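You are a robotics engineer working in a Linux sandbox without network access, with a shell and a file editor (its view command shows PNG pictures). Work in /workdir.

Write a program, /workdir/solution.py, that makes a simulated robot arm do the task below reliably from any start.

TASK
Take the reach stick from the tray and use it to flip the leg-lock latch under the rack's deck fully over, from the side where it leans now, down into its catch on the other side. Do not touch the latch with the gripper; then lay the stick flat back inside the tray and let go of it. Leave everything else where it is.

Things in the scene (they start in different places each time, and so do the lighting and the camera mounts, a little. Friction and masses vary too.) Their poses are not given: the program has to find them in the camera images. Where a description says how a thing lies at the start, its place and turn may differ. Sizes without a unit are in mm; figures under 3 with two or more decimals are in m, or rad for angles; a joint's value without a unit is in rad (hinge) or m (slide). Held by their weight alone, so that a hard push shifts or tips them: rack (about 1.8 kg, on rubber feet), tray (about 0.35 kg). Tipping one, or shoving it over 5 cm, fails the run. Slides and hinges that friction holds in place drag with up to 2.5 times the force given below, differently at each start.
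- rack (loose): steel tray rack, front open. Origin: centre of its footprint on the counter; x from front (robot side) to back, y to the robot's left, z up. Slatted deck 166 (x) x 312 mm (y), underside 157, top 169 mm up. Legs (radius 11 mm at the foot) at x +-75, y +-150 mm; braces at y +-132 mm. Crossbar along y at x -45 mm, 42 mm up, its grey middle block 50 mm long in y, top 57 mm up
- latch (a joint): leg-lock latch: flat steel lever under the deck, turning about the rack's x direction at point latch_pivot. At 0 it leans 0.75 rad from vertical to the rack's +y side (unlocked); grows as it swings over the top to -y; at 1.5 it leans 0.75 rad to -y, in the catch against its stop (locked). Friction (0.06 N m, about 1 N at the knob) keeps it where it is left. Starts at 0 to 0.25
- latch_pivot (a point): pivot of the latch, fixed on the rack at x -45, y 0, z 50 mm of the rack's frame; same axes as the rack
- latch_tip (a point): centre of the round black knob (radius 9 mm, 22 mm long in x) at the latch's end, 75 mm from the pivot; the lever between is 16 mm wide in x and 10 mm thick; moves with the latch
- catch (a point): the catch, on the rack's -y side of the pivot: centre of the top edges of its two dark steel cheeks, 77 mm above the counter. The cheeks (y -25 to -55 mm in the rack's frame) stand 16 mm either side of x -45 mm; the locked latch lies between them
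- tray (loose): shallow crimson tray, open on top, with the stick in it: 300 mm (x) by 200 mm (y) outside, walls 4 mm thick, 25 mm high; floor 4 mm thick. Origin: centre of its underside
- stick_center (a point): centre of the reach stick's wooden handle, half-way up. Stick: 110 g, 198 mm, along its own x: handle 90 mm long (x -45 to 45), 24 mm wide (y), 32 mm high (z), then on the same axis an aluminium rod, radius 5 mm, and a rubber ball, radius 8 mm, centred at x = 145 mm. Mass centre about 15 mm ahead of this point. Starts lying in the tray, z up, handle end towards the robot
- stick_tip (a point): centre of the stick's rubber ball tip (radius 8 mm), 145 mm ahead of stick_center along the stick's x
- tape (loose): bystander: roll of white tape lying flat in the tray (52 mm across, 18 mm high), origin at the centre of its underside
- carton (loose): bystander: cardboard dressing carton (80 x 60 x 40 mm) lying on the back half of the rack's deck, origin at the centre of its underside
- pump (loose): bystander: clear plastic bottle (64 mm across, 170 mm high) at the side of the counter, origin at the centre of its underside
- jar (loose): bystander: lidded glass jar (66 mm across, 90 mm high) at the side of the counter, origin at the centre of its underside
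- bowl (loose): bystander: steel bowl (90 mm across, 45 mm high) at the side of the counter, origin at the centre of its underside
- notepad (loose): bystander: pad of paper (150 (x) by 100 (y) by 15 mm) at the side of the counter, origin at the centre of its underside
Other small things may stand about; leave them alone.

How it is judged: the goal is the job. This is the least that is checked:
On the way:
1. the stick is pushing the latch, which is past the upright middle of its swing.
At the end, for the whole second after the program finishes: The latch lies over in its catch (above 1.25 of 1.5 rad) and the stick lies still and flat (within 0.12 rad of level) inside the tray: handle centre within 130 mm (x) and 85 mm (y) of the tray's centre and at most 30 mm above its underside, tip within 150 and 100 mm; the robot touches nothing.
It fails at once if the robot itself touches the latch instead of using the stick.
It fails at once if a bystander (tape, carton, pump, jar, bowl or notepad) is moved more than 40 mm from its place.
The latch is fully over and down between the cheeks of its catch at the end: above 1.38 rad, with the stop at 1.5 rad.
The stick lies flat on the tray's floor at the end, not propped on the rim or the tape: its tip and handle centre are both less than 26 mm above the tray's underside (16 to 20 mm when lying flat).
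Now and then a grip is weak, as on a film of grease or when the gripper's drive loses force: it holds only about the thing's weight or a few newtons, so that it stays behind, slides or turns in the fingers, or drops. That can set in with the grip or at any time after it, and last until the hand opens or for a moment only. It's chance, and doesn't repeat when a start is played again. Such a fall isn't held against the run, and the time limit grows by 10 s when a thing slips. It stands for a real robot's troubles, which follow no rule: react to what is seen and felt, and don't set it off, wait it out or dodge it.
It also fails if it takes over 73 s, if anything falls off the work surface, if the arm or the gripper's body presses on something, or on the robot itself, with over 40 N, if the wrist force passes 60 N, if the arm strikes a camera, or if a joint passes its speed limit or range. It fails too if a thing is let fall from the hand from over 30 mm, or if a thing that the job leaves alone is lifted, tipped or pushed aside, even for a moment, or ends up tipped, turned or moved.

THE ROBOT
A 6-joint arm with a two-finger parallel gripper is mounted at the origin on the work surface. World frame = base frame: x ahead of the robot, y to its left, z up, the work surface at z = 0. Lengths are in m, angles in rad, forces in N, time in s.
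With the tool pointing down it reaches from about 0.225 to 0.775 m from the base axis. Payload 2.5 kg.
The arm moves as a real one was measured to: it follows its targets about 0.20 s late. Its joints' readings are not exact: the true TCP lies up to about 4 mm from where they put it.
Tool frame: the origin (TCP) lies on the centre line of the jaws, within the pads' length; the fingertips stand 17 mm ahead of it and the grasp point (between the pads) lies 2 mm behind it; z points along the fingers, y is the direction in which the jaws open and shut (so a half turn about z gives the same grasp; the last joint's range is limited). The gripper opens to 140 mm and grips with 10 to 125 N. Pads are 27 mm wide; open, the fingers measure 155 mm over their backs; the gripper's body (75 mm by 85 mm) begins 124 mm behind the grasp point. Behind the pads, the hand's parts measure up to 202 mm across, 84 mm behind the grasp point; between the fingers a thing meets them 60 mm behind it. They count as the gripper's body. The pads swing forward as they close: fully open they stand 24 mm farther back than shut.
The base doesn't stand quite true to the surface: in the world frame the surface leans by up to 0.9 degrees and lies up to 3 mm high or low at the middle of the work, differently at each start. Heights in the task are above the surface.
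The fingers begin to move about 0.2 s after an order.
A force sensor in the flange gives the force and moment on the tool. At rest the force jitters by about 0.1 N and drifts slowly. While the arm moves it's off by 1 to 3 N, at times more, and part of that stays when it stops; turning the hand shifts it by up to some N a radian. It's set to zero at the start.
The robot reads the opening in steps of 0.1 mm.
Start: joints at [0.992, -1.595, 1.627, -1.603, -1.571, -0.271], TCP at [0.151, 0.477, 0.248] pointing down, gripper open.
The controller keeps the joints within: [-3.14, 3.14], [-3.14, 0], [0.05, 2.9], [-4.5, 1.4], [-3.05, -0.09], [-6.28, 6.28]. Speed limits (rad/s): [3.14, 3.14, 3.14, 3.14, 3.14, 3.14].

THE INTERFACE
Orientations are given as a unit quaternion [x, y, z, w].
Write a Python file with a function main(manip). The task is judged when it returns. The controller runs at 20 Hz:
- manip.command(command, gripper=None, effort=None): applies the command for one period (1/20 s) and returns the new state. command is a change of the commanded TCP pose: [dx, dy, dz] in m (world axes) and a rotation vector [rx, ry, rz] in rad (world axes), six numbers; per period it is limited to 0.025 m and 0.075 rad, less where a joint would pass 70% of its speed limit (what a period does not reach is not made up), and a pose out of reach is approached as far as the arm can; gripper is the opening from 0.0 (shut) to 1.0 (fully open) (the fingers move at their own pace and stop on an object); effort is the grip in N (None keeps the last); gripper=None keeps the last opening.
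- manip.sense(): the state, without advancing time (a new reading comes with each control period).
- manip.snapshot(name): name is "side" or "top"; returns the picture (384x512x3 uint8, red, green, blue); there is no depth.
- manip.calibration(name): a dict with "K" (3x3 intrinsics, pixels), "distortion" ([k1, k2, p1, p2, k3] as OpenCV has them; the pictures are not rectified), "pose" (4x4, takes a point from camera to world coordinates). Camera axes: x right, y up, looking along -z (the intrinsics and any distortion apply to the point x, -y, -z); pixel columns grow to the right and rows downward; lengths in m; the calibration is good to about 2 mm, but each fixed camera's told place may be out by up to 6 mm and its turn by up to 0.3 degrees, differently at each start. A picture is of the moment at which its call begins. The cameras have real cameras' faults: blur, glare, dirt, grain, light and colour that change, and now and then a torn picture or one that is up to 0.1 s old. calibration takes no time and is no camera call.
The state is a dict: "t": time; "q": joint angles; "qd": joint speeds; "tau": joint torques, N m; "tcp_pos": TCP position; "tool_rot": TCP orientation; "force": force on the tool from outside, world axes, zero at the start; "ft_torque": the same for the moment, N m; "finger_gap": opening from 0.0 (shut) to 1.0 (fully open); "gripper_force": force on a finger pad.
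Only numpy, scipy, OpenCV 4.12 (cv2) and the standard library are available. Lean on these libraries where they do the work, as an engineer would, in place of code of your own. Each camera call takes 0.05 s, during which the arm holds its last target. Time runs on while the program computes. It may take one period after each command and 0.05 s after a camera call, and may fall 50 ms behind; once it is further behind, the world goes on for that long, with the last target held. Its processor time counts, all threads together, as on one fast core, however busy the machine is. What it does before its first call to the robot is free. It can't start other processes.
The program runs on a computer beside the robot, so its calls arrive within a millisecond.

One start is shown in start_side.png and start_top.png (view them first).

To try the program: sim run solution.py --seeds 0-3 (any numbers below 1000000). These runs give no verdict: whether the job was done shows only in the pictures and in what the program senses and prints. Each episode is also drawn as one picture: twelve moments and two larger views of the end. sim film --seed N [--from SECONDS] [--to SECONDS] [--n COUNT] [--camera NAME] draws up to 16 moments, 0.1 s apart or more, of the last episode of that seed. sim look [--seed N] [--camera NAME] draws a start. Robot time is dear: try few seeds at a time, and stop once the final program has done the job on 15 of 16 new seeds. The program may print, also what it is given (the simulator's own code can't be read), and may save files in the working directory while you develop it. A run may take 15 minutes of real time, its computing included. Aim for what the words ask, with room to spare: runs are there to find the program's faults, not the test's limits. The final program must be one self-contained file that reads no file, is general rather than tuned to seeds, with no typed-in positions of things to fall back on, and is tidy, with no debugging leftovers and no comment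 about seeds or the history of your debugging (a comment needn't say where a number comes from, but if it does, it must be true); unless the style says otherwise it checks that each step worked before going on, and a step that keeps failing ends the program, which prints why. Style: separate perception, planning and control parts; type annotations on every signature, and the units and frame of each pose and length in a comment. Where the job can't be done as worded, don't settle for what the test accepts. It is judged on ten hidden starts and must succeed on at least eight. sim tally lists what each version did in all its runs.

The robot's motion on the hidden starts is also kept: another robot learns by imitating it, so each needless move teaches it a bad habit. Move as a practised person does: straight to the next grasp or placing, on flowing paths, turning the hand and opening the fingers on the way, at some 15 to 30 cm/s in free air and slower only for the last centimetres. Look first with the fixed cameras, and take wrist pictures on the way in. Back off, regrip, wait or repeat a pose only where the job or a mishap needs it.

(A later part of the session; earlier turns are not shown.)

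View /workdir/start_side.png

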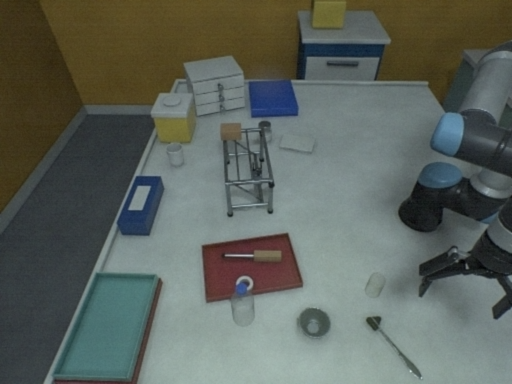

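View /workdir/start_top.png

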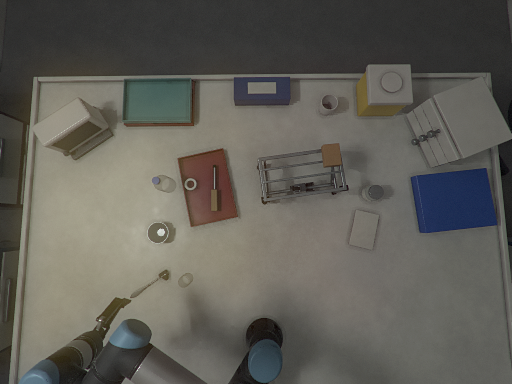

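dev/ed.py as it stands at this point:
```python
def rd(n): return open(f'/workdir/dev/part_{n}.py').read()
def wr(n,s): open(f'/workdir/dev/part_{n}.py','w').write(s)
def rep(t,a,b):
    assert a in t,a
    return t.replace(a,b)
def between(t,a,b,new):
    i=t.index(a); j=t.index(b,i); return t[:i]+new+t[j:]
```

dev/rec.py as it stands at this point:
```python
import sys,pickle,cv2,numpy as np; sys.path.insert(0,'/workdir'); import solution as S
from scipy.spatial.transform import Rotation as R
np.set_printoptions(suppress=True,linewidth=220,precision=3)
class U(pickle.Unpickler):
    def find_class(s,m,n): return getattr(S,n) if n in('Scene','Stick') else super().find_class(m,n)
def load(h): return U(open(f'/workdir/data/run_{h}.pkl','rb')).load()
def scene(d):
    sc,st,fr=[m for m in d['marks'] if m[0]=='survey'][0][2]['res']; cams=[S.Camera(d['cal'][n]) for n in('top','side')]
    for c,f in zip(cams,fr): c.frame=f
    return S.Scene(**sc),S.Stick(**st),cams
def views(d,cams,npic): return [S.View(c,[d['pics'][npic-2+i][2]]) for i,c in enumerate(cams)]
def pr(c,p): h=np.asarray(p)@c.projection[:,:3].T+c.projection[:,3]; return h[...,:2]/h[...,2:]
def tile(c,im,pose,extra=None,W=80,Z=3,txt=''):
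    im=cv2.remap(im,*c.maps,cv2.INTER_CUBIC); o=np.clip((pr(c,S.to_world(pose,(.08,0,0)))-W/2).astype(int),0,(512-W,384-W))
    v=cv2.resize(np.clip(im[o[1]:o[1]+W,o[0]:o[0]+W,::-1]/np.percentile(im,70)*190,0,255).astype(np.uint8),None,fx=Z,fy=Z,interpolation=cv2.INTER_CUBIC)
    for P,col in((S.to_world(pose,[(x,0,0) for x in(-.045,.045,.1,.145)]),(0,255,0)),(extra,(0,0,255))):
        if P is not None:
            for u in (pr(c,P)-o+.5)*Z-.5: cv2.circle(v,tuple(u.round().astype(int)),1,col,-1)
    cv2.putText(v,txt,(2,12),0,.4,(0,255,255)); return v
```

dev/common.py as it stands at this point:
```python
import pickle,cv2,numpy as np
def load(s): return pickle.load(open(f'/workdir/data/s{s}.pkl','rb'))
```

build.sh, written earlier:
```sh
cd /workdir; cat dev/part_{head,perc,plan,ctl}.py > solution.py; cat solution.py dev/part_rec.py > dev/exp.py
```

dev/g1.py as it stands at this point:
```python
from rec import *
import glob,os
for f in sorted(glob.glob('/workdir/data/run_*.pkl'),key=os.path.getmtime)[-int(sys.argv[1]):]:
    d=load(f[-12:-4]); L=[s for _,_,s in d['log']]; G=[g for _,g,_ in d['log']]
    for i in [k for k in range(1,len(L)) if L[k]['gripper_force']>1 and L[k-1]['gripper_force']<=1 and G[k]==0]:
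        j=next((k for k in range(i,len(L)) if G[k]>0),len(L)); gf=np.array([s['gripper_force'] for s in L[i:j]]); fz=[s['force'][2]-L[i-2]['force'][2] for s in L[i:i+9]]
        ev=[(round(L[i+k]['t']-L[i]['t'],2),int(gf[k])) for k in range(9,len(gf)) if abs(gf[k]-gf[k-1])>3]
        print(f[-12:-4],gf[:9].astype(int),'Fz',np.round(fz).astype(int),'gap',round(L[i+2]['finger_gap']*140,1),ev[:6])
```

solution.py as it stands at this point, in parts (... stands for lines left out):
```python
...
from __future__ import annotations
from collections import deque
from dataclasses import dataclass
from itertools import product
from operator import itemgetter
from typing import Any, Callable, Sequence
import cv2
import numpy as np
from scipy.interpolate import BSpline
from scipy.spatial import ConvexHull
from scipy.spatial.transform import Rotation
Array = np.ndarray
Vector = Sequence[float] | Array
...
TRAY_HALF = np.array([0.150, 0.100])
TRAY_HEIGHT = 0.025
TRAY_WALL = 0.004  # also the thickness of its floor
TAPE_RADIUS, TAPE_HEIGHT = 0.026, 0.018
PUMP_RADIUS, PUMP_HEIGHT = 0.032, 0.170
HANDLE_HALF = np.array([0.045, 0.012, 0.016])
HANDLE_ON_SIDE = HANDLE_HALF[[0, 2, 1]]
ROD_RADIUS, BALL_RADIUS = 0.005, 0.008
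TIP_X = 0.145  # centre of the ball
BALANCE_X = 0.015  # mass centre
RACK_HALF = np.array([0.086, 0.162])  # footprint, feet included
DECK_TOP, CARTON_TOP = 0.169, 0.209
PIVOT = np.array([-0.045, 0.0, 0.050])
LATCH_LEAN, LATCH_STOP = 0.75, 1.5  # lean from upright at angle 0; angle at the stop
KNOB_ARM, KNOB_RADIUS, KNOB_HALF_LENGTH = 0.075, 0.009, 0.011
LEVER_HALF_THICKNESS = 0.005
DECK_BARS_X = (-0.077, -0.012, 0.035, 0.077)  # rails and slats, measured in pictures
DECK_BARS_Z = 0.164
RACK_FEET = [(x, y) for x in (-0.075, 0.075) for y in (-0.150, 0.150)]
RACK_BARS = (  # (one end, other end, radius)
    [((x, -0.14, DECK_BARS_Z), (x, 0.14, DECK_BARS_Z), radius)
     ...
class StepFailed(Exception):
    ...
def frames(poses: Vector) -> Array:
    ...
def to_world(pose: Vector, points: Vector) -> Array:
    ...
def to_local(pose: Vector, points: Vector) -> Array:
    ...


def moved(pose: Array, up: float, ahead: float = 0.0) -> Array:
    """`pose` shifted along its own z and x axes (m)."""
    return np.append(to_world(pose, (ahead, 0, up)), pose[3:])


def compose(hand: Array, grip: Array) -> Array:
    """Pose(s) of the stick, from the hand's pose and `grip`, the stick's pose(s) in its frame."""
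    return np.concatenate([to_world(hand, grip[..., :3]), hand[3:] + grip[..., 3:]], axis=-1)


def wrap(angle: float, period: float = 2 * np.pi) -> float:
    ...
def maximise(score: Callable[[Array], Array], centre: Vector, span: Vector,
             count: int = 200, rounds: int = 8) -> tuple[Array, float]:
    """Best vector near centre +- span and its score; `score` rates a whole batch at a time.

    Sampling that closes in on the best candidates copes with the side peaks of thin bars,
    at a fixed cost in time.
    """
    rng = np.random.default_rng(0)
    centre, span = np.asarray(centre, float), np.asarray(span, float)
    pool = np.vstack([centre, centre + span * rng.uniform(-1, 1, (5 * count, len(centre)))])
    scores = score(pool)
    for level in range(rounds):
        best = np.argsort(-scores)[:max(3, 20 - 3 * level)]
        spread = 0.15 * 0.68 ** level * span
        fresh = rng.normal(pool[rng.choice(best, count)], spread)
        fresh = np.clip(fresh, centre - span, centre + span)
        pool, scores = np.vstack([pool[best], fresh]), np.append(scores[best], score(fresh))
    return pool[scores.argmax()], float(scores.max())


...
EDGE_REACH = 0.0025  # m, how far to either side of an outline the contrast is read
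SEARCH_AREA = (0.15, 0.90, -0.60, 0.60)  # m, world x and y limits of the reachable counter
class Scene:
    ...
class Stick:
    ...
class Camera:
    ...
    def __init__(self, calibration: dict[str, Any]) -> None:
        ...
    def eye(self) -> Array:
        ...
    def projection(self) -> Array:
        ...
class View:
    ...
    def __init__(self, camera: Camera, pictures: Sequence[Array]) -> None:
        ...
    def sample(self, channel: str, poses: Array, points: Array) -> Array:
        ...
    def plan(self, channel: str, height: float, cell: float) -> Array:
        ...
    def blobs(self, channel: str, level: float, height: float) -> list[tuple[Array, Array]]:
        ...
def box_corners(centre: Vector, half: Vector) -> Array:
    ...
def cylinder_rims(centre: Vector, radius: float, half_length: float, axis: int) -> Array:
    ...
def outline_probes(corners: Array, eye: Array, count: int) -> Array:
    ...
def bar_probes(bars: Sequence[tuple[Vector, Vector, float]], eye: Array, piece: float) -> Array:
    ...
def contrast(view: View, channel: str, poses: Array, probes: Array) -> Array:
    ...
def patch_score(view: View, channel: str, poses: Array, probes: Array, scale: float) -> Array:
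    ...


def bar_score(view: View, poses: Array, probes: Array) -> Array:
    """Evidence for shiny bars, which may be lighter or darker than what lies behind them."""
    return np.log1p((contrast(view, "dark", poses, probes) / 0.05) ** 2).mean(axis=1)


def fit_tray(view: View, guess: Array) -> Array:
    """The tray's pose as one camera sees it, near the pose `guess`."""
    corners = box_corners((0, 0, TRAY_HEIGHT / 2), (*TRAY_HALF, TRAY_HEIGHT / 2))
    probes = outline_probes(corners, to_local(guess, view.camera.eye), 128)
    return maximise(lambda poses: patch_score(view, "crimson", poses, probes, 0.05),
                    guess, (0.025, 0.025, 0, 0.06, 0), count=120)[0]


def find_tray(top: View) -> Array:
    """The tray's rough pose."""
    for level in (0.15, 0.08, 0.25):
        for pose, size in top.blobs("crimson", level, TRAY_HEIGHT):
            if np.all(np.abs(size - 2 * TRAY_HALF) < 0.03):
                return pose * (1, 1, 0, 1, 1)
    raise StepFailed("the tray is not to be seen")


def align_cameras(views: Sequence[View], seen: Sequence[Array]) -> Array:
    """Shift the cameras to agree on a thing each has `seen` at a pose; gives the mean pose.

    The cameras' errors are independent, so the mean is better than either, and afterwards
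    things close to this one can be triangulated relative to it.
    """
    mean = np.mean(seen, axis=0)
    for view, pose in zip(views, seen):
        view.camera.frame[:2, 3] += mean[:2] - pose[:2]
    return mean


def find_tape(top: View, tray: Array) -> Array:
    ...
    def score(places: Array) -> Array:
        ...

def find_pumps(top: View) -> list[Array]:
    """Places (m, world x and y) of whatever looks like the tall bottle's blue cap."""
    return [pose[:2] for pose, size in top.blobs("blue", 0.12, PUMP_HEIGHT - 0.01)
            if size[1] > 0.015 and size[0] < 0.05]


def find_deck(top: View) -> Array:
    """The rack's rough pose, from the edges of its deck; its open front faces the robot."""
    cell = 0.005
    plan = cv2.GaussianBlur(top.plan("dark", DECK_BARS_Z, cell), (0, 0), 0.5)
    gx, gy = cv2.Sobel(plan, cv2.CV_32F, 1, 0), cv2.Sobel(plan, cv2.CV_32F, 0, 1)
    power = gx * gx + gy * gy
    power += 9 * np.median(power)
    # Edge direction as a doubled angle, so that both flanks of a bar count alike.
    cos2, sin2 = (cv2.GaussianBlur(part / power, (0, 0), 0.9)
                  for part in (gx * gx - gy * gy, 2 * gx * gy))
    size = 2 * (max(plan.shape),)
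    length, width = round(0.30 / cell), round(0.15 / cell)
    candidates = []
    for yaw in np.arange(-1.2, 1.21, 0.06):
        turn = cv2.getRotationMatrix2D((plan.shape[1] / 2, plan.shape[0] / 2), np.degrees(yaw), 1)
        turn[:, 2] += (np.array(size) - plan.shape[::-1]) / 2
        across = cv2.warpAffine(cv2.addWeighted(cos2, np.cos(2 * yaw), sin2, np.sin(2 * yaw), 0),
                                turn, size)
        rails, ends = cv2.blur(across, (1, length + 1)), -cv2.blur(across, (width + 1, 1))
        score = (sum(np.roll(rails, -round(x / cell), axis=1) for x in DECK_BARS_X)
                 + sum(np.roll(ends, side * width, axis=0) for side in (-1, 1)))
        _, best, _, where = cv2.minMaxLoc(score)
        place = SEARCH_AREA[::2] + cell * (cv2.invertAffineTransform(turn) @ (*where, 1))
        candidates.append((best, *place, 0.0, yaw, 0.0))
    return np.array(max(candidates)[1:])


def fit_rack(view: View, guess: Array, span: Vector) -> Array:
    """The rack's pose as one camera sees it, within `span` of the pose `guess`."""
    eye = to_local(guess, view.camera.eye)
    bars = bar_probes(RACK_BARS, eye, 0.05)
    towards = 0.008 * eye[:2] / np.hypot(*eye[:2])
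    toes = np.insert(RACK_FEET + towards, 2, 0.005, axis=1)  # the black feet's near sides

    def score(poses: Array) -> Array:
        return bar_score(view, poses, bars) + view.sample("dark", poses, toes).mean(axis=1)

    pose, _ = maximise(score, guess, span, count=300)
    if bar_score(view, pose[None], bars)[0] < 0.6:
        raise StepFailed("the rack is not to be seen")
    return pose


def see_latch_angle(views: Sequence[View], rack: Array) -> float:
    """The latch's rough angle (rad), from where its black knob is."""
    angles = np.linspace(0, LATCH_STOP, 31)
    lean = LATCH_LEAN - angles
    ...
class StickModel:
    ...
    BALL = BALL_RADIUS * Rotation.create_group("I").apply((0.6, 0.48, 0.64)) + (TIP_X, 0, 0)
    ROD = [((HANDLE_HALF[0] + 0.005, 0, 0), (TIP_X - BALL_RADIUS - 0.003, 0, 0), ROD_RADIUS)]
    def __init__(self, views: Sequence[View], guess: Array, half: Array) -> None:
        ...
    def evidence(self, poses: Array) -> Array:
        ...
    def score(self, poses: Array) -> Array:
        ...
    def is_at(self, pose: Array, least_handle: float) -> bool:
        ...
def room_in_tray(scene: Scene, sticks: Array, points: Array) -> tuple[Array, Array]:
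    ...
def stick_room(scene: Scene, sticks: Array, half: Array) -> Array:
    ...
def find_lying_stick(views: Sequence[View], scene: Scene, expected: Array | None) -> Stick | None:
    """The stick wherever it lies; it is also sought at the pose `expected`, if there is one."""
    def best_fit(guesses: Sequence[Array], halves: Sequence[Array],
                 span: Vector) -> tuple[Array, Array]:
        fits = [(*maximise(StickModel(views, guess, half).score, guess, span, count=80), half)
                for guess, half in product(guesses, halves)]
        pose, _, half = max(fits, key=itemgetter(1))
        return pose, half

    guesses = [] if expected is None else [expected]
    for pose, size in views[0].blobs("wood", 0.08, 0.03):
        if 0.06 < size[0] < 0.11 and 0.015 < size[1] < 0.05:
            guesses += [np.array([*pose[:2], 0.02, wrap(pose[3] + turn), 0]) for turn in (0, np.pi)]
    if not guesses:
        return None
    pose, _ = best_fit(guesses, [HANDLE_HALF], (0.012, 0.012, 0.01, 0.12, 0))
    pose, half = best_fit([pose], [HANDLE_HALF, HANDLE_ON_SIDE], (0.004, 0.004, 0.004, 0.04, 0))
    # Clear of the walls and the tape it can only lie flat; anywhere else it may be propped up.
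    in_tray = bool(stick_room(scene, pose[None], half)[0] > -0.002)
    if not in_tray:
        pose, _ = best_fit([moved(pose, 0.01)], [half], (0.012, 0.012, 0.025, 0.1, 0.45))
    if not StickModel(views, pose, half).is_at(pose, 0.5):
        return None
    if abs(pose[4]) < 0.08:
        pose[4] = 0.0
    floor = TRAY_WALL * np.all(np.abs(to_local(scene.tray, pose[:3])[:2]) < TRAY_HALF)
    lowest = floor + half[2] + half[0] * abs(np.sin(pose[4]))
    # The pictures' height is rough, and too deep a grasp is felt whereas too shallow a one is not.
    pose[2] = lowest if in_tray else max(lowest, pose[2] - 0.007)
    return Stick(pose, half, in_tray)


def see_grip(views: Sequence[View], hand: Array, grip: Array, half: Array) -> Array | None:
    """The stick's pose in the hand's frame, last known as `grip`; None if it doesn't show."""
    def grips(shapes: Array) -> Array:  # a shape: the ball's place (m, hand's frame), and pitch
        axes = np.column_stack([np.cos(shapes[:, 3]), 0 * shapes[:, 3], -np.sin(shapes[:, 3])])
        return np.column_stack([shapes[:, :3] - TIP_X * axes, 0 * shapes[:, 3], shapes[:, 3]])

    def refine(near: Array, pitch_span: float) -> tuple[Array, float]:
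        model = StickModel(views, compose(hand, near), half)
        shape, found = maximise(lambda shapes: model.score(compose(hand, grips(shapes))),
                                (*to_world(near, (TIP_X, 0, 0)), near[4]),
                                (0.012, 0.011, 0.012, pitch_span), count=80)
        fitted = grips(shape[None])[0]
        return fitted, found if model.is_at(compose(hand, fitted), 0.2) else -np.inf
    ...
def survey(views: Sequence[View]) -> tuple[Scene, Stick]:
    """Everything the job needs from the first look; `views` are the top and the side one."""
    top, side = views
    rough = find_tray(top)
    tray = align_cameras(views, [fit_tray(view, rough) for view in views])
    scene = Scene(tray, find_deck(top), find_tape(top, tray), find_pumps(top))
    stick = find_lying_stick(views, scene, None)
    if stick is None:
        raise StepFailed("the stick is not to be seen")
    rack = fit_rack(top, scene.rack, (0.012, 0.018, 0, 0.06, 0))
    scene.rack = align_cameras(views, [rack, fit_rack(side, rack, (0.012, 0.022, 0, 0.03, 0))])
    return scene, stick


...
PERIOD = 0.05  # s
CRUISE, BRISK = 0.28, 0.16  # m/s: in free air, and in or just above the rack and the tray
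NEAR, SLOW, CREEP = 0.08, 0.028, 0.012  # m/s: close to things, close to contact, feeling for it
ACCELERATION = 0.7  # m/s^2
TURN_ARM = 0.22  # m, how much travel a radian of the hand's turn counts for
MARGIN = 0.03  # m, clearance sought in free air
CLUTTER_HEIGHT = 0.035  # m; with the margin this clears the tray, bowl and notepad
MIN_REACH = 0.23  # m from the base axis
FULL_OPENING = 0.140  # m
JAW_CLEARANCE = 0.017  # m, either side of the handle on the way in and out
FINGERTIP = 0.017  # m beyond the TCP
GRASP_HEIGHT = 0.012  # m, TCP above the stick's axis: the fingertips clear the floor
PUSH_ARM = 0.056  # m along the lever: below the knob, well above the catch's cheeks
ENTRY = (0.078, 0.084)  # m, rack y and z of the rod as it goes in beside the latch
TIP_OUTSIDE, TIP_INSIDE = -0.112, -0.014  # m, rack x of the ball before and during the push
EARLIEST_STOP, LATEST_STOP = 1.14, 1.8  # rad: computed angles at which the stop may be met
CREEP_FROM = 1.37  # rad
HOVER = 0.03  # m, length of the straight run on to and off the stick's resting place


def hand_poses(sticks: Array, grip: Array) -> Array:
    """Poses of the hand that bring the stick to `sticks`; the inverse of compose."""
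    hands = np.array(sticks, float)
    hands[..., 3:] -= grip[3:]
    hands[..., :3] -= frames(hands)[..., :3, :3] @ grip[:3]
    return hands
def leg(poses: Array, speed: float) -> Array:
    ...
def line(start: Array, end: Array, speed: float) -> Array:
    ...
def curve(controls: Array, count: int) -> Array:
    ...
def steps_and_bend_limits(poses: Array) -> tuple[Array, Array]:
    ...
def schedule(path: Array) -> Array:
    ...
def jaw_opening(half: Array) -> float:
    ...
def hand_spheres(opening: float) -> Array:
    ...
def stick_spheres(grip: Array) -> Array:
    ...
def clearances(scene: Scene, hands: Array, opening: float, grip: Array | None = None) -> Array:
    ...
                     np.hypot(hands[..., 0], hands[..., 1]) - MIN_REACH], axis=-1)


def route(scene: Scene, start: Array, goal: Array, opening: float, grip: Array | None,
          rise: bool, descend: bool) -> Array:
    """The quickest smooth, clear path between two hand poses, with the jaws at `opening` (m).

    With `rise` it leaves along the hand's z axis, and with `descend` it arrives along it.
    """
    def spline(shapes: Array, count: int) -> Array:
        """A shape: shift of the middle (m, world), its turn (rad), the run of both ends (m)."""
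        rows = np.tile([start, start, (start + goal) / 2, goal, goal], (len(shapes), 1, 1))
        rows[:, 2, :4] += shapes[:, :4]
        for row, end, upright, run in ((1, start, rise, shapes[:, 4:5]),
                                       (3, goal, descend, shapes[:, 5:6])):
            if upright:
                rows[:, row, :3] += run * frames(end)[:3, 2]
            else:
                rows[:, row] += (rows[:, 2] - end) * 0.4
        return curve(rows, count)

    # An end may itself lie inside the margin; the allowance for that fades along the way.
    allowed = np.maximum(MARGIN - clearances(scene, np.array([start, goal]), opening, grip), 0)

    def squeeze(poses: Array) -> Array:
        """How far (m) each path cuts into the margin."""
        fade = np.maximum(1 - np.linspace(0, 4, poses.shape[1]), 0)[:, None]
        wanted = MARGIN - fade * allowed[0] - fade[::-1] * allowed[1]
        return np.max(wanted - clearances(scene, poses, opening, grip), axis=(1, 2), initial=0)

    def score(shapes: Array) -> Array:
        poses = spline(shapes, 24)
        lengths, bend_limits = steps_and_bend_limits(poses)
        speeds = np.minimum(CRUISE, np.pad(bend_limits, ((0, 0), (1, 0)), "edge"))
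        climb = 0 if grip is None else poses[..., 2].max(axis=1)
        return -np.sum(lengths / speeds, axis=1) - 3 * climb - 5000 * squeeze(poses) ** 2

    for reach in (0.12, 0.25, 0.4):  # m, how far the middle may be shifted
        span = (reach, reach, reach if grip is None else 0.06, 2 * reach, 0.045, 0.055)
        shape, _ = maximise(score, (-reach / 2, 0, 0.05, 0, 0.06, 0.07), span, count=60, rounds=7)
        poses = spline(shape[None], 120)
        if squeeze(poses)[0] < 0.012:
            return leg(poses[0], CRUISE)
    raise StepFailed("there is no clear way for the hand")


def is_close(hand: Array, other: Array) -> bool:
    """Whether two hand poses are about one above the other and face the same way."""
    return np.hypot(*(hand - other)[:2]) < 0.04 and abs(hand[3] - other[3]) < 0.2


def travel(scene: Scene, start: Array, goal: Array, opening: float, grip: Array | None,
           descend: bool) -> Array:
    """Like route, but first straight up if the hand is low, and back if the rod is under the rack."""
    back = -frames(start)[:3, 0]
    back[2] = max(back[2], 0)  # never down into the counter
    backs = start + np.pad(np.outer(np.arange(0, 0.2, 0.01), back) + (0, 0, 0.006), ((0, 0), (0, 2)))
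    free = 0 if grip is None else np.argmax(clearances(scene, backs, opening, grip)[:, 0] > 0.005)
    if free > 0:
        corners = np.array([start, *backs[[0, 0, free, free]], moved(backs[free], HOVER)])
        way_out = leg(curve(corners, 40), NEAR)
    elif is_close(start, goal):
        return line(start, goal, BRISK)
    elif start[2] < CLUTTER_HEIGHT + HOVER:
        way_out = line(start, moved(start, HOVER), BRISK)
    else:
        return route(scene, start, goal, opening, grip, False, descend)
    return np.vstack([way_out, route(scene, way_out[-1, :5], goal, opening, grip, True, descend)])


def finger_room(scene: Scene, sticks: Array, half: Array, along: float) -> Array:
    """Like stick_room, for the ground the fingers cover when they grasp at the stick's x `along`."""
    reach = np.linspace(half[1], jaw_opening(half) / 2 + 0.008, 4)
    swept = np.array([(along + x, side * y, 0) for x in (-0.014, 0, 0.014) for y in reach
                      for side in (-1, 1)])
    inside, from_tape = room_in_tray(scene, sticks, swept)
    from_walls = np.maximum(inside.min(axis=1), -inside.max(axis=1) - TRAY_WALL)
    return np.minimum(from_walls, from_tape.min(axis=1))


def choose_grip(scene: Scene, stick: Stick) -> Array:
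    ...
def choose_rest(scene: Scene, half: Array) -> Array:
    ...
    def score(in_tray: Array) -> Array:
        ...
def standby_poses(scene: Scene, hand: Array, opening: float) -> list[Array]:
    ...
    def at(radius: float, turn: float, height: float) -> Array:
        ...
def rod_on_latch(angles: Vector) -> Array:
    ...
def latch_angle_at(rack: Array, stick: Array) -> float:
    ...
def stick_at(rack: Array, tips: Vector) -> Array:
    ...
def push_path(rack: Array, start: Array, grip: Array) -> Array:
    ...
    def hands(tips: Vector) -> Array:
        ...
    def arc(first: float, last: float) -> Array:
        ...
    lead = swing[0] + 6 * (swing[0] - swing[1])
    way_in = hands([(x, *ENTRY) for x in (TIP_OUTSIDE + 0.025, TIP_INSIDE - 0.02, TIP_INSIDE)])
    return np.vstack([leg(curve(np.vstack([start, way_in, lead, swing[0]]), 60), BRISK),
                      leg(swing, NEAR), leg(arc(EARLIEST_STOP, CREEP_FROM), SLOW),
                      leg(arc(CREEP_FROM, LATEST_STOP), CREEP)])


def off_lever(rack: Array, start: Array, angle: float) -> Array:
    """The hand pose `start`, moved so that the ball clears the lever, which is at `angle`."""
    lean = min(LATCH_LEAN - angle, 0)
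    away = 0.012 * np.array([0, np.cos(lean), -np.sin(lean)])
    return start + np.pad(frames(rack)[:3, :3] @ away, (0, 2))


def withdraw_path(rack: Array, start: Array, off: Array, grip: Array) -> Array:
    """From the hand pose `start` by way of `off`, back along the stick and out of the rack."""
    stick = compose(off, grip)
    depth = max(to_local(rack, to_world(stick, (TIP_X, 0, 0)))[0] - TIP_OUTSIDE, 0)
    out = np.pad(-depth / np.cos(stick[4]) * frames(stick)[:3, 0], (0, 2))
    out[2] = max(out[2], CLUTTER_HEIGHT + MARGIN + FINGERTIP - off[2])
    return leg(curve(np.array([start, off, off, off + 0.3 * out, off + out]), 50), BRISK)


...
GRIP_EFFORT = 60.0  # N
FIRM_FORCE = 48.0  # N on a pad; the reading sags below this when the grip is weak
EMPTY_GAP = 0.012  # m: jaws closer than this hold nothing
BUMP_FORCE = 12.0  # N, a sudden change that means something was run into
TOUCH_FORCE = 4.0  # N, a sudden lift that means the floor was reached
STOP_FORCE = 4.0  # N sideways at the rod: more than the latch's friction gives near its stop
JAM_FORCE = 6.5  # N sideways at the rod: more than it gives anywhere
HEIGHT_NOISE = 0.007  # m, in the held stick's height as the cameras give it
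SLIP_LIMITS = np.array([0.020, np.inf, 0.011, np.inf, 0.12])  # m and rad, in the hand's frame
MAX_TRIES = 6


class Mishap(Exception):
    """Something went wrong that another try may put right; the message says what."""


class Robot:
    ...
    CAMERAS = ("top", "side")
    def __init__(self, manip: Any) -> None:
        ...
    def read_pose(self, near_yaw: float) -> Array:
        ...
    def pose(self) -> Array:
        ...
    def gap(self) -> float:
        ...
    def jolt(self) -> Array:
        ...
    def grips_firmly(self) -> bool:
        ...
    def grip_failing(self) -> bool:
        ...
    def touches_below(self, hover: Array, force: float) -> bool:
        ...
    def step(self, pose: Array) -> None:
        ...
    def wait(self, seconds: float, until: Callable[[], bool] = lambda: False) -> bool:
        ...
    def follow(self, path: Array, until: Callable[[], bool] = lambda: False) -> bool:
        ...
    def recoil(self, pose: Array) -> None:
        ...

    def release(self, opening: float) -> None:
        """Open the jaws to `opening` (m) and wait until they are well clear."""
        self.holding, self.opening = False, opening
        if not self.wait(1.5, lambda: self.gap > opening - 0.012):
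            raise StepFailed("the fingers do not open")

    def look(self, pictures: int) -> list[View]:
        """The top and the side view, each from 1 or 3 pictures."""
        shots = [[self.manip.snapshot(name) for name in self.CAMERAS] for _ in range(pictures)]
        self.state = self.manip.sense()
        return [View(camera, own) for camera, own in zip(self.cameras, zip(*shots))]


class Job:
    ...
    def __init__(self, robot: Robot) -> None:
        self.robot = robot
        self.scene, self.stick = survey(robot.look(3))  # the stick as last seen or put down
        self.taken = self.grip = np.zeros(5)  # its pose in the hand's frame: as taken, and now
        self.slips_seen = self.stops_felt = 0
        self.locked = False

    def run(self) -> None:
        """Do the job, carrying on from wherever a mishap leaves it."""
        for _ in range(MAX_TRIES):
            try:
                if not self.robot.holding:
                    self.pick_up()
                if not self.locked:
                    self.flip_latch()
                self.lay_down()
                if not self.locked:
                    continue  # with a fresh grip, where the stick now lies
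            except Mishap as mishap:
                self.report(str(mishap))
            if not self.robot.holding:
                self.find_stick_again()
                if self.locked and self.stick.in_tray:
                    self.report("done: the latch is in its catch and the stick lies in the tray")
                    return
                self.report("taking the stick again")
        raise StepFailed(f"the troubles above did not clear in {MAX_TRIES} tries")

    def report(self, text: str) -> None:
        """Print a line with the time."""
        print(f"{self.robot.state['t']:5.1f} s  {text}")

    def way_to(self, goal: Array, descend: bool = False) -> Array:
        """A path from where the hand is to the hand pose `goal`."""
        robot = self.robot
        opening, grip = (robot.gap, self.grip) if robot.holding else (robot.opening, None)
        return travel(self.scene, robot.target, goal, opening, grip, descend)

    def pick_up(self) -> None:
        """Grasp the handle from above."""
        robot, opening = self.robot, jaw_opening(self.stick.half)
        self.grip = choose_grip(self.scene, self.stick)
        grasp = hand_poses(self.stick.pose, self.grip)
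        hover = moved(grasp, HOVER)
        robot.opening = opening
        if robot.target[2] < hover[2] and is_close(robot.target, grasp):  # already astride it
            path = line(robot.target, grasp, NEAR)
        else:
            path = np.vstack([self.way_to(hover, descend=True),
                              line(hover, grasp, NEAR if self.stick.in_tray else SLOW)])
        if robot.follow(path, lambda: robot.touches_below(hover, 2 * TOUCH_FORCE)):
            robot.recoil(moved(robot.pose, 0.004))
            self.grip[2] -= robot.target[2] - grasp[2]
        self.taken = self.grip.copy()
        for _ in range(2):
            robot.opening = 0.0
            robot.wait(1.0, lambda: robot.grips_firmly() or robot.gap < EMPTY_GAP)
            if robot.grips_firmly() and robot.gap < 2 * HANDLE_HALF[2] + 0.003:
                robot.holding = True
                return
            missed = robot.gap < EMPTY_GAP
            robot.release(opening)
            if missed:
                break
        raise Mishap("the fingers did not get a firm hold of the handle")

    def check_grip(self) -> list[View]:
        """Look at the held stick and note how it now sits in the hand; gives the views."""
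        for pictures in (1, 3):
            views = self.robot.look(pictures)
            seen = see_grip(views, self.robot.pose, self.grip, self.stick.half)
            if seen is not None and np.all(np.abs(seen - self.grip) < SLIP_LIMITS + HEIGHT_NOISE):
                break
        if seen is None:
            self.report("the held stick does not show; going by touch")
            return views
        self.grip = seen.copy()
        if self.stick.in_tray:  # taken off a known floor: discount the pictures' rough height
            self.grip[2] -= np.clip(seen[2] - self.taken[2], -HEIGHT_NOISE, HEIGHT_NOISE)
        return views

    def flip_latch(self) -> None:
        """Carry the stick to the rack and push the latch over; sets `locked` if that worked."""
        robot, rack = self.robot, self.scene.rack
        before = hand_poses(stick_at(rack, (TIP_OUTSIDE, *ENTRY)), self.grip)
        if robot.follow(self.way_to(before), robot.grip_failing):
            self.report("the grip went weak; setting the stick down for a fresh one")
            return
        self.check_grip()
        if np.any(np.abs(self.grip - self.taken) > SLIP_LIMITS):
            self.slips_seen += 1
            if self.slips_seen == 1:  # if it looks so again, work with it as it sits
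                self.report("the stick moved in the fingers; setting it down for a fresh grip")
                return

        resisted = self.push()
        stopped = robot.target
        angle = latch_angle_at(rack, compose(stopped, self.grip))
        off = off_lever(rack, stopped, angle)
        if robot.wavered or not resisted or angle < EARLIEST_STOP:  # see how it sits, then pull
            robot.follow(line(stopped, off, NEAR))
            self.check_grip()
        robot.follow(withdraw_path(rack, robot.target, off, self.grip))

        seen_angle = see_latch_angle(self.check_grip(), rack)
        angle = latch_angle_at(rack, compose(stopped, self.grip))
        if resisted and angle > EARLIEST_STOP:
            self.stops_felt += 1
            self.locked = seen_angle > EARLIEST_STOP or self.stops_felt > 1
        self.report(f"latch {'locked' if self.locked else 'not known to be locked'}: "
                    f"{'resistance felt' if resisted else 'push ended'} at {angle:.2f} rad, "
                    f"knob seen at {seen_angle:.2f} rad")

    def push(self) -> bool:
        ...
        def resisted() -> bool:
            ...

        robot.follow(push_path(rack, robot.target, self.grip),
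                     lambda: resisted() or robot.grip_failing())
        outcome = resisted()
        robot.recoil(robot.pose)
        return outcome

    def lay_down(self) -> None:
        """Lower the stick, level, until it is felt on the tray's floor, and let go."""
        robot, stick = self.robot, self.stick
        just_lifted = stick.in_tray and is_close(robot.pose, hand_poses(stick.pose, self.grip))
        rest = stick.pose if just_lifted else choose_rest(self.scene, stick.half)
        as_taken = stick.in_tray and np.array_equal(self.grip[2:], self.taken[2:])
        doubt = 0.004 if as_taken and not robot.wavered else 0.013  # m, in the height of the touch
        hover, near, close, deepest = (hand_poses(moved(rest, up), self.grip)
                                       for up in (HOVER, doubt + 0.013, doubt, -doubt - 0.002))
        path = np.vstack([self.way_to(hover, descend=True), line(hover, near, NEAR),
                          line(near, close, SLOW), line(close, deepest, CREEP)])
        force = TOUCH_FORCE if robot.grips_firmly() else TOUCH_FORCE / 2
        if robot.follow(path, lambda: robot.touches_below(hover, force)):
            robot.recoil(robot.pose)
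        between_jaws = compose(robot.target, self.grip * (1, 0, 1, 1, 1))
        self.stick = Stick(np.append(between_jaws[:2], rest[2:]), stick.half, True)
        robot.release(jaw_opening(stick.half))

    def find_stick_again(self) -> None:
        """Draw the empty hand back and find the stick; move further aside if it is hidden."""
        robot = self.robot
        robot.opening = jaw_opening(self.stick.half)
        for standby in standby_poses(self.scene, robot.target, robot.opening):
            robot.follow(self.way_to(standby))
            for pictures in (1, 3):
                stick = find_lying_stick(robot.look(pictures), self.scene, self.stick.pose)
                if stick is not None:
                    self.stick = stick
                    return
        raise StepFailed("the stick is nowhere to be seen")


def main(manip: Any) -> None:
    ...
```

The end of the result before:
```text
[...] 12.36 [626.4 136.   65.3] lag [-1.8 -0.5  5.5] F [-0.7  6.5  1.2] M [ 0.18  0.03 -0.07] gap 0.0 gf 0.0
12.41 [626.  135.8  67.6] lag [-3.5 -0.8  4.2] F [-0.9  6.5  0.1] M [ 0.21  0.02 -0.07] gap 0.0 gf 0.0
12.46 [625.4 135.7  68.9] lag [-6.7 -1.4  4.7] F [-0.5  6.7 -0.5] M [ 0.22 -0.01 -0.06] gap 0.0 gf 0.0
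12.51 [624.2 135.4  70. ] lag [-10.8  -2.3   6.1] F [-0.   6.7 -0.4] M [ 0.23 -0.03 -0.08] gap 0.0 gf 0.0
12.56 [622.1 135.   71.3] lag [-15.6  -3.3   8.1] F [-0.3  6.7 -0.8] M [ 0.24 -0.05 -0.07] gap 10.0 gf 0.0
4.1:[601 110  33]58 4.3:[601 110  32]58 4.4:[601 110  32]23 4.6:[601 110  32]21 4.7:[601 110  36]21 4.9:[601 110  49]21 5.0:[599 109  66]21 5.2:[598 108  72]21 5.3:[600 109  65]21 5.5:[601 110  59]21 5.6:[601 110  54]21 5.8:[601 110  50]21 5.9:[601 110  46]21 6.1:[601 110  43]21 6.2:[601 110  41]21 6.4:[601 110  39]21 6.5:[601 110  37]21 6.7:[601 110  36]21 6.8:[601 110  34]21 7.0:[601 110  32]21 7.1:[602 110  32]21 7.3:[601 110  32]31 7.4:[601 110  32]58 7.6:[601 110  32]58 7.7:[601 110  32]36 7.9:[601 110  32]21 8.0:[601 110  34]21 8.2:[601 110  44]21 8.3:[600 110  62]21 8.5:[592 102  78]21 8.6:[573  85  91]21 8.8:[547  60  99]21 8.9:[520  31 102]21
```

```bash
cd /workdir/dev; python3 - <<'E'
from ed import *
s=rd('perc')
s=between(s,"def find_tray","def align_cameras",'''def find_tray(top: View) -> Array:
    """The tray's rough pose; glare may wash out part of it."""
    patches = [(np.abs(size - 2 * TRAY_HALF).sum(), pose * (1, 1, 0, 1, 1))
               for level in (0.06, 0.12, 0.24)
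               for pose, size in top.blobs("crimson", level, TRAY_HEIGHT)]
    misfit, pose = min(patches, key=itemgetter(0), default=(np.inf, None))
    if misfit > 0.12:
        raise StepFailed("the tray is not to be seen")
    return pose if misfit < 0.02 else fit_tray(top, pose, (0.05, 0.05, 0, 0.3, 0))


''')
s=rep(s,'''def fit_tray(view: View, guess: Array) -> Array:
    """The tray's pose as one camera sees it, near the pose `guess`."""''','''def fit_tray(view: View, guess: Array, span: Vector) -> Array:
    """The tray's pose as one camera sees it, within `span` of the pose `guess`."""''')
s=rep(s,"guess, (0.025, 0.025, 0, 0.06, 0), count=120)[0]","guess, span, count=120)[0]")
s=rep(s,"    tray = align_cameras(views, [fit_tray(view, rough) for view in views])","    tray = align_cameras(views, [fit_tray(view, rough, (0.025, 0.025, 0, 0.06, 0))\n                                 for view in views])")
s=rep(s,'''    if not guesses:
        return None
''','''    if len(guesses) < 2:  # no patch of wood shows by itself: comb the tray for the whole shape
        middle = moved(scene.tray, TRAY_WALL + HANDLE_HALF[2], -TIP_X / 3)
        guesses.append(maximise(StickModel(views, middle, HANDLE_HALF).score, middle,
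                                (0.08, 0.08, 0, 0.7, 0), count=800)[0])
''')
wr('perc',s)
E
bash build.sh; cat > t8.py <<'E'
from rec import *
import glob,os,common
out=[];J=[];JZ=[]
for f in sorted(glob.glob('/workdir/data/run_*.pkl'),key=os.path.getmtime)[-28:]:
    d=load(f[-12:-4]); sc,st,cams=scene(d); V=views(d,cams,len(d['pics']))
    out.append((round(S.see_latch_angle(V,sc.rack),2),round(S.see_latch_angle(V[:1],sc.rack),2)))
    L=[s for _,_,s in d['log']]; F=np.array([s['force'] for s in L]); z=np.array([s['tcp_pos'][2] for s in L]); v=np.r_[0,np.diff(z)]*20
    j=np.array([F[i]-np.median(F[max(0,i-8):i],0) for i in range(1,len(F))]); sp=np.linalg.norm(np.diff([s['tcp_pos'] for s in L],axis=0),axis=1)*20
    J.append(np.linalg.norm(j,axis=1)[sp>.05].max()); JZ.append(j[(z[1:]<.062)&(z[1:]>.041)&(v[1:]<-.005),2].max())
print(out); print('max jolt moving',np.round(J,1)); print('max z jolt descending',np.round(JZ,1))
E
cat > t9.py <<'E'
from rec import *
import common,collections
rng=np.random.default_rng(int(sys.argv[1])); yy,xx=np.mgrid[:384,:512]; C=collections.Counter(); E=[]
for sd in range(24):
    d=common.load(sd); mk=lambda P:[S.View(S.Camera(d['cal'][n]),p) for n,p in zip(('top','side'),P)]
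    V=mk([d['top'],d['side']]); sc,st=S.survey(V)
    for trial in range(4):
        tgt=[st.pose[:3],sc.tape,sc.rack[:3],sc.tray[:3]][trial]; k=int(rng.random()<.3); c=pr(V[k].camera,tgt)+rng.normal(size=2)*10
        a=(rng.uniform(.35,.7)*np.exp(-((xx-c[0])**2+(yy-c[1])**2)/2/rng.uniform(12,35)**2))[...,None]; P=[d['top'],d['side']]
        lv=np.median(P[k][0][100:300,130:400].reshape(-1,3),0); kind=rng.choice([1.15,.35])
        P[k]=[np.clip(p*(1-a)+a*lv*kind+rng.normal(size=p.shape)*3,0,255).astype(np.uint8) for p in P[k]]
        try:
            s2,t2=S.survey(mk(P)); e=[np.abs(t2.pose-st.pose)[:3].max(),abs(t2.pose[3]-st.pose[3]),np.abs(s2.rack-sc.rack)[:2].max(),abs(s2.rack[3]-sc.rack[3]),np.abs(s2.tape-sc.tape).max()]; E.append(e)
            if e[0]>.004 or e[2]>.004 or e[4]>.008 or not t2.in_tray: print(sd,trial,k,kind,round(a.max(),2),np.round(e,3),t2.in_tray)
        except S.StepFailed as x: print(sd,trial,k,kind,round(a.max(),2),x)
print(np.percentile(E,[50,95,100],axis=0))
E
export OPENBLAS_NUM_THREADS=1; python3 t8.py & python3 t9.py 0 > /tmp/a & python3 t9.py 1 >/tmp/b; wait; cat /tmp/a /tmp/b
```

```text
[(1.5, 0.85), (1.5, 1.05), (1.5, 1.5), (1.3, 1.35), (1.5, 1.5), (1.5, 1.5), (1.45, 1.45), (1.5, 1.25), (1.45, 1.45), (1.5, 1.5), (1.5, 1.5), (1.5, 1.5), (1.5, 1.5), (1.5, 1.5), (1.5, 1.1), (1.5, 1.5), (1.45, 1.45), (1.5, 1.5), (1.5, 1.25), (1.5, 1.5), (1.35, 1.35), (1.5, 1.5), (1.5, 1.45), (1.05, 1.05), (1.5, 1.5), (1.5, 1.2), (1.45, 1.45), (1.5, 1.5)]
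max jolt moving [2.9 3.8 3.7 3.4 3.8 4.8 3.8 3.3 4.2 6.4 4.9 3.1 3.3 2.7 3.7 3.5 3.  3.7 3.9 3.  4.8 3.2 3.8 3.2 3.9 3.8 3.8 3.8]
max z jolt descending [0.7 0.8 0.9 0.7 0.7 8.4 0.6 0.9 1.6 0.7 0.8 0.7 0.6 1.2 0.5 0.9 0.5 0.6 1.  1.  1.2 0.7 1.  0.6 1.2 0.8 0.7 0.5]
4 2 0 1.15 0.5 the rack is not to be seen
18 0 0 0.35 0.64 [0.035 0.359 0.    0.    0.   ] False
18 2 0 1.15 0.58 the rack is not to be seen
20 3 0 1.15 0.67 the stick is not to be seen
[[0.    0.002 0.    0.    0.   ]
 [0.003 0.006 0.    0.002 0.002]
 [0.035 0.359 0.002 0.006 0.005]]
3 0 1 1.15 0.67 [0.006 0.007 0.    0.    0.004] True
4 2 0 1.15 0.54 the rack is not to be seen
18 2 0 1.15 0.56 the rack is not to be seen
20 2 0 1.15 0.64 [0.    0.001 0.354 0.985 0.   ] True
[[0.    0.001 0.    0.    0.   ]
 [0.002 0.007 0.    0.001 0.003]
 [0.006 0.013 0.354 0.985 0.005]]
```

```bash
cd /workdir/dev; python3 - <<'E'
from ed import *
s=rd('perc')
s=between(s,"def find_deck","    length, width =",'''def edge_directions(view: View, cell: float) -> Array:
    """Map at the deck's height of the cosine and sine of twice the gradient's direction.

    The doubled angle makes both flanks of a bar count alike.
    """
    plan = cv2.GaussianBlur(view.plan("dark", DECK_BARS_Z, cell), (0, 0), 0.5)
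    gx, gy = cv2.Sobel(plan, cv2.CV_32F, 1, 0), cv2.Sobel(plan, cv2.CV_32F, 0, 1)
    power = gx * gx + gy * gy
    power += 9 * np.median(power)
    return np.array([cv2.GaussianBlur(part / power, (0, 0), 0.9)
                     for part in (gx * gx - gy * gy, 2 * gx * gy)])


def find_deck(views: Sequence[View]) -> Array:
    """The rack's rough pose, from the edges of its deck; its open front faces the robot."""
    cell = 0.005  # m
    cos2, sin2 = sum(edge_directions(view, cell) for view in views)
    shape = np.array(cos2.shape[::-1])
    size = 2 * (max(cos2.shape),)
''')
s=rep(s,"(plan.shape[1] / 2, plan.shape[0] / 2), np.degrees(yaw), 1)","tuple(shape / 2), np.degrees(yaw), 1)")
s=rep(s,"(np.array(size) - plan.shape[::-1]) / 2","(size - shape) / 2")
s=rep(s,"find_deck(top)","find_deck(views)")
s=rep(s,'''    if len(guesses) < 2:  # no patch of wood shows by itself: comb the tray for the whole shape
        middle = moved(scene.tray, TRAY_WALL + HANDLE_HALF[2], -TIP_X / 3)
        guesses.append(maximise(StickModel(views, middle, HANDLE_HALF).score, middle,
                                (0.08, 0.08, 0, 0.7, 0), count=800)[0])
''','')
s=rep(s,"    guesses = [] if expected is None else [expected]\n",'''    if expected is None:  # comb the tray for its shape, in case glare hides the wood's colour
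        middle = moved(scene.tray, TRAY_WALL + HANDLE_HALF[2], -TIP_X / 3)
        expected, _ = maximise(StickModel(views, middle, HANDLE_HALF).score, middle,
                               (0.07, 0.07, 0, 0.6, 0), count=600, rounds=5)
    guesses = [expected]
''')
s=rep(s,'''    pose, _ = maximise(score, guess, span, count=300)
    if bar_score(view, pose[None], bars)[0] < 0.6:
        raise StepFailed("the rack is not to be seen")
    return pose
''','''    return maximise(score, guess, span, count=300)
''')
s=rep(s,'''-> Array:
    """The rack's pose as one camera sees it, within `span` of the pose `guess`."""''','''-> tuple[Array, float]:
    """The rack's pose as one camera sees it, within `span` of the pose `guess`, and its score."""''')
s=between(s,"    rack = fit_rack(top","    return scene, stick",'''    from_top, top_score = fit_rack(top, scene.rack, (0.014, 0.02, 0, 0.06, 0))
    from_side, side_score = fit_rack(side, from_top, (0.012, 0.022, 0, 0.03, 0))
    if top_score + side_score < 2.0:
        raise StepFailed("the rack is not to be seen")
    scene.rack = align_cameras(views, [from_top, from_side])
''')
wr('perc',s)

p=rd('plan')
p=rep(p,"          rise: bool, descend: bool) -> Array:","          leave: Array | None, descend: bool) -> Array:")
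p=rep(p,"With `rise` it leaves along the hand's z axis, and with `descend` it arrives along it.","It starts in the world direction `leave`, if given; with `descend` it ends along the fingers.")
p=between(p,"        for row, end, upright, run","        return curve(rows",'''        for row, direction, run in ((1, leave, shapes[:, 4:5]), (3, arrive, shapes[:, 5:6])):
            if direction is None:
                rows[:, row] += 0.4 * (rows[:, 2] - rows[:, row])
            else:
                rows[:, row, :3] += run * direction
''')
p=rep(p,'''    def spline(shapes''','''    arrive = frames(goal)[:3, 2] if descend else None

    def spline(shapes''')
p=between(p,"def travel(","def finger_room",'''def way_out(scene: Scene, start: Array, opening: float, grip: Array | None) -> Array:
    """The path, if any, that frees the hand: back if the rod is under the rack, up if it is low."""
    back = -frames(start)[:3, 0]
    back[2] = max(back[2], 0)  # never down into the counter
    shifts = np.outer(np.arange(0, 0.2, 0.01), back) + (0, 0, 0.006)
    backs = start + np.pad(shifts, ((0, 0), (0, 2)))
    free = 0 if grip is None else np.argmax(clearances(scene, backs, opening, grip)[:, 0] > 0.005)
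    if free > 0:
        corners = np.array([start, *backs[[0, 0, free, free]], moved(backs[free], HOVER)])
        return leg(curve(corners, 40), NEAR)
    if start[2] < CLUTTER_HEIGHT + FINGERTIP:
        return line(start, moved(start, HOVER), BRISK)
    return leg(start[None], BRISK)


def travel(scene: Scene, lead: Array, goal: Array, opening: float, grip: Array | None,
           descend: bool) -> Array:
    """The path `lead`, flowing on to the hand pose `goal`."""
    start = lead[-1, :5]
    if is_close(start, goal):
        return np.vstack([lead, line(start, goal, BRISK)])
    leave = None
    if len(lead) > 1:
        leave = lead[-1, :3] - lead[-2, :3]
        leave /= np.linalg.norm(leave)
    return np.vstack([lead, route(scene, start, goal, opening, grip, leave, descend)])


''')
p=between(p,"def off_lever","    stick = compose(off",'''def withdraw_path(rack: Array, start: Array, grip: Array, tip_x: float) -> Array:
    """From the hand pose `start`: off the lever, then back until the ball is at the rack's x `tip_x`."""
    lean = min(LATCH_LEAN - latch_angle_at(rack, compose(start, grip)), 0)
    away = 0.012 * np.array([0, np.cos(lean), -np.sin(lean)])
    off = start + np.pad(frames(rack)[:3, :3] @ away, (0, 2))
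''')
p=rep(p,"[0] - TIP_OUTSIDE, 0)","[0] - tip_x, 0.001)")
p=rep(p,", grip: Array, tip_x: float) -> Array:",", grip: Array) -> Array:").replace("[0] - tip_x, 0.001)","[0] - TIP_OUTSIDE, 0.001)").replace("then back until the ball is at the rack's x `tip_x`.","then back along the stick and out of the rack.")
wr('plan',p)

c=rd('ctl')
c=between(c,"    def run(self)","    def report",'''    def run(self) -> None:
        """Do the job, carrying on from wherever a mishap leaves it."""
        robot = self.robot
        for _ in range(MAX_TRIES):
            try:
                if not robot.holding:
                    self.pick_up()
                self.lay_down(None if self.locked else self.flip_latch())
                if not self.locked:
                    continue  # with a fresh grip, where the stick now lies
            except Mishap as mishap:
                self.report(str(mishap))
            if not robot.holding:
                views = self.find_stick_again()
                if self.locked:
                    self.check_latch(views)
                if self.locked and self.stick.in_tray:
                    self.report("done: the latch is in its catch and the stick lies in the tray")
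                    return
                self.report("taking the stick again")
        raise StepFailed(f"the troubles above did not clear in {MAX_TRIES} tries")

''')
c=between(c,"    def way_to","    def pick_up",'''    def way_to(self, goal: Array, descend: bool = False, lead: Array | None = None) -> Array:
        """A path from where the hand is to the hand pose `goal`; it begins with `lead` if given."""
        robot = self.robot
        opening, grip = (robot.gap, self.grip) if robot.holding else (robot.opening, None)
        if lead is None:
            lead = way_out(self.scene, robot.target, opening, grip)
        return travel(self.scene, lead, goal, opening, grip, descend)

''')
c=rep(c,'''-> list[View]:
        """Look at the held stick and note how it now sits in the hand; gives the views."""''','''-> None:
        """Look at the held stick and note how it now sits in the hand."""''')
c=rep(c,'''            views = self.robot.look(pictures)
            seen = see_grip(views, self.robot.pose''','''            seen = see_grip(self.robot.look(pictures), self.robot.pose''')
c=rep(c,'''going by touch")
            return views''','''going by touch")
            return''')
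c=rep(c,"HEIGHT_NOISE, HEIGHT_NOISE)\n        return views\n","HEIGHT_NOISE, HEIGHT_NOISE)\n")
c=between(c,"    def flip_latch","    def push",'''    def flip_latch(self) -> Array | None:
        """Carry the stick to the rack and push the latch over; sets `locked` if that worked.

        Gives the path out of the rack, if that is still to be run.
        """
        robot, rack = self.robot, self.scene.rack
        before = hand_poses(stick_at(rack, (TIP_OUTSIDE, *ENTRY)), self.grip)
        if robot.follow(self.way_to(before), robot.grip_failing):
            self.report("the grip went weak; setting the stick down for a fresh one")
            return None
        self.check_grip()
        if np.any(np.abs(self.grip - self.taken) > SLIP_LIMITS):
            self.slips_seen += 1
            if self.slips_seen == 1:  # if it looks so again, work with it as it sits
                self.report("the stick moved in the fingers; setting it down for a fresh grip")
                return None

        resisted, stopped = self.push(), robot.target
        angle = latch_angle_at(rack, compose(stopped, self.grip))
        clean = resisted and angle > CREEP_FROM and not robot.wavered
        if not clean:  # the stick may have turned: see how it sits, before and after pulling out
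            self.check_grip()
            robot.follow(withdraw_path(rack, stopped, self.grip))
            self.check_grip()
            angle = latch_angle_at(rack, compose(stopped, self.grip))
        self.locked = resisted and angle > EARLIEST_STOP
        self.report(f"the latch's stop was felt at {angle:.2f} rad" if self.locked
                    else f"the push ended at {angle:.2f} rad without meeting the latch's stop")
        return withdraw_path(rack, stopped, self.grip) if clean else None

    def check_latch(self, views: Sequence[View]) -> None:
        """Confirm by sight that the latch is over; a second push that meets the stop settles it."""
        angle = see_latch_angle(views, self.scene.rack)
        if angle < SEEN_OVER:
            angle = see_latch_angle(self.robot.look(3), self.scene.rack)
        self.report(f"the latch's knob is seen at {angle:.2f} rad")
        if angle < SEEN_OVER:
            self.doubts += 1
            self.locked = self.doubts > 1

''')
c=rep(c,"self.slips_seen = self.stops_felt = 0","self.slips_seen = self.doubts = 0")
c=rep(c,"MAX_TRIES = 6","SEEN_OVER = 0.9  # rad: the pictures tell the latch's side; only touch tells its last degrees\nMAX_TRIES = 6")
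c=rep(c,'''    def lay_down(self) -> None:
        """Lower the stick, level, until it is felt on the tray's floor, and let go."""''','''    def lay_down(self, lead: Array | None) -> None:
        """After the path `lead`, if any, lower the stick level on to the tray's floor and let go."""''')
c=rep(c,"self.way_to(hover, descend=True), line(hover, near, NEAR)","self.way_to(hover, True, lead), line(hover, near, NEAR)")
c=between(c,"    def find_stick_again","def main",'''    def find_stick_again(self) -> list[View]:
        """Draw the empty hand back, further if it hides the stick, and find it; gives the views."""
        robot = self.robot
        robot.opening = jaw_opening(self.stick.half)
        for standby in standby_poses(self.scene, robot.target, robot.opening):
            robot.follow(self.way_to(standby))
            for pictures in (1, 3):
                views = robot.look(pictures)
                stick = find_lying_stick(views, self.scene, self.stick.pose)
                if stick is not None and (stick.in_tray or pictures == 3):
                    self.stick = stick
                    return views
        raise StepFailed("the stick is nowhere to be seen")


''')
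c=rep(c,"        self.scene, self.stick = survey(robot.look(3))  # the stick as last seen or put down\n",
'''        try:
            self.scene, self.stick = survey(robot.look(3))  # the stick as last seen or put down
        except StepFailed as failure:
            self.report(f"{failure}; looking again")
            self.scene, self.stick = survey(robot.look(3))
''')
wr('ctl',c)
E
bash build.sh; export OPENBLAS_NUM_THREADS=1
cat > t10.py <<'E'
from rec import *
import common
o=[]
for sd in range(24):
    d=common.load(sd); V=[S.View(S.Camera(d['cal'][n]),d[n]) for n in('top','side')]; sc,st=S.survey(V)
    g=S.find_deck(V); bad=sc.rack+(0,.12,0,.5,0)
    o.append([*((g-sc.rack)[[0,1,3]]*1e3),sum(S.fit_rack(v,sc.rack,(.003,.003,0,.01,0))[1] for v in V),sum(S.fit_rack(v,bad,(.014,.02,0,.06,0))[1] for v in V),sum(S.fit_rack(v,sc.tray,(.014,.02,0,.06,0))[1] for v in V)])
print(np.min(o,0),np.max(o,0))
E
python3 t10.py & python3 t9.py 0 > /tmp/a & python3 t9.py 1 >/tmp/b & python3 t9.py 2 > /tmp/c; wait; cat /tmp/a /tmp/b /tmp/c
```

```text
[ -9.897  -7.326 -24.203   4.166   0.752   0.541] [ 7.628 10.75  26.467  6.715  2.92   1.59 ]
4 2 0 1.15 0.5 [0.    0.    0.005 0.004 0.   ] True
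4 3 0 0.35 0.5 [0.001 0.001 0.005 0.004 0.001] True
22 2 1 0.35 0.61 [0.004 0.001 0.    0.    0.003] True
[[0.    0.001 0.    0.001 0.   ]
 [0.002 0.005 0.001 0.003 0.002]
 [0.004 0.009 0.005 0.006 0.005]]
3 0 1 1.15 0.67 [0.006 0.009 0.    0.    0.004] True
4 0 0 1.15 0.43 [0.    0.005 0.006 0.004 0.   ] True
4 1 1 0.35 0.62 [0.002 0.008 0.005 0.004 0.002] True
4 2 0 1.15 0.54 [0.    0.001 0.005 0.004 0.001] True
4 3 1 1.15 0.46 [0.001 0.003 0.005 0.003 0.002] True
[[0.    0.002 0.    0.    0.   ]
 [0.002 0.008 0.    0.002 0.002]
 [0.006 0.012 0.006 0.004 0.006]]
3 0 1 1.15 0.46 [0.004 0.007 0.    0.001 0.003] True
3 1 1 0.35 0.44 [0.007 0.009 0.    0.001 0.005] True
4 1 0 1.15 0.4 [0.    0.    0.005 0.004 0.   ] True
4 3 0 0.35 0.59 [0.    0.001 0.006 0.004 0.001] True
[[0.    0.001 0.    0.    0.   ]
 [0.003 0.006 0.001 0.002 0.002]
 [0.007 0.015 0.006 0.005 0.005]]
```

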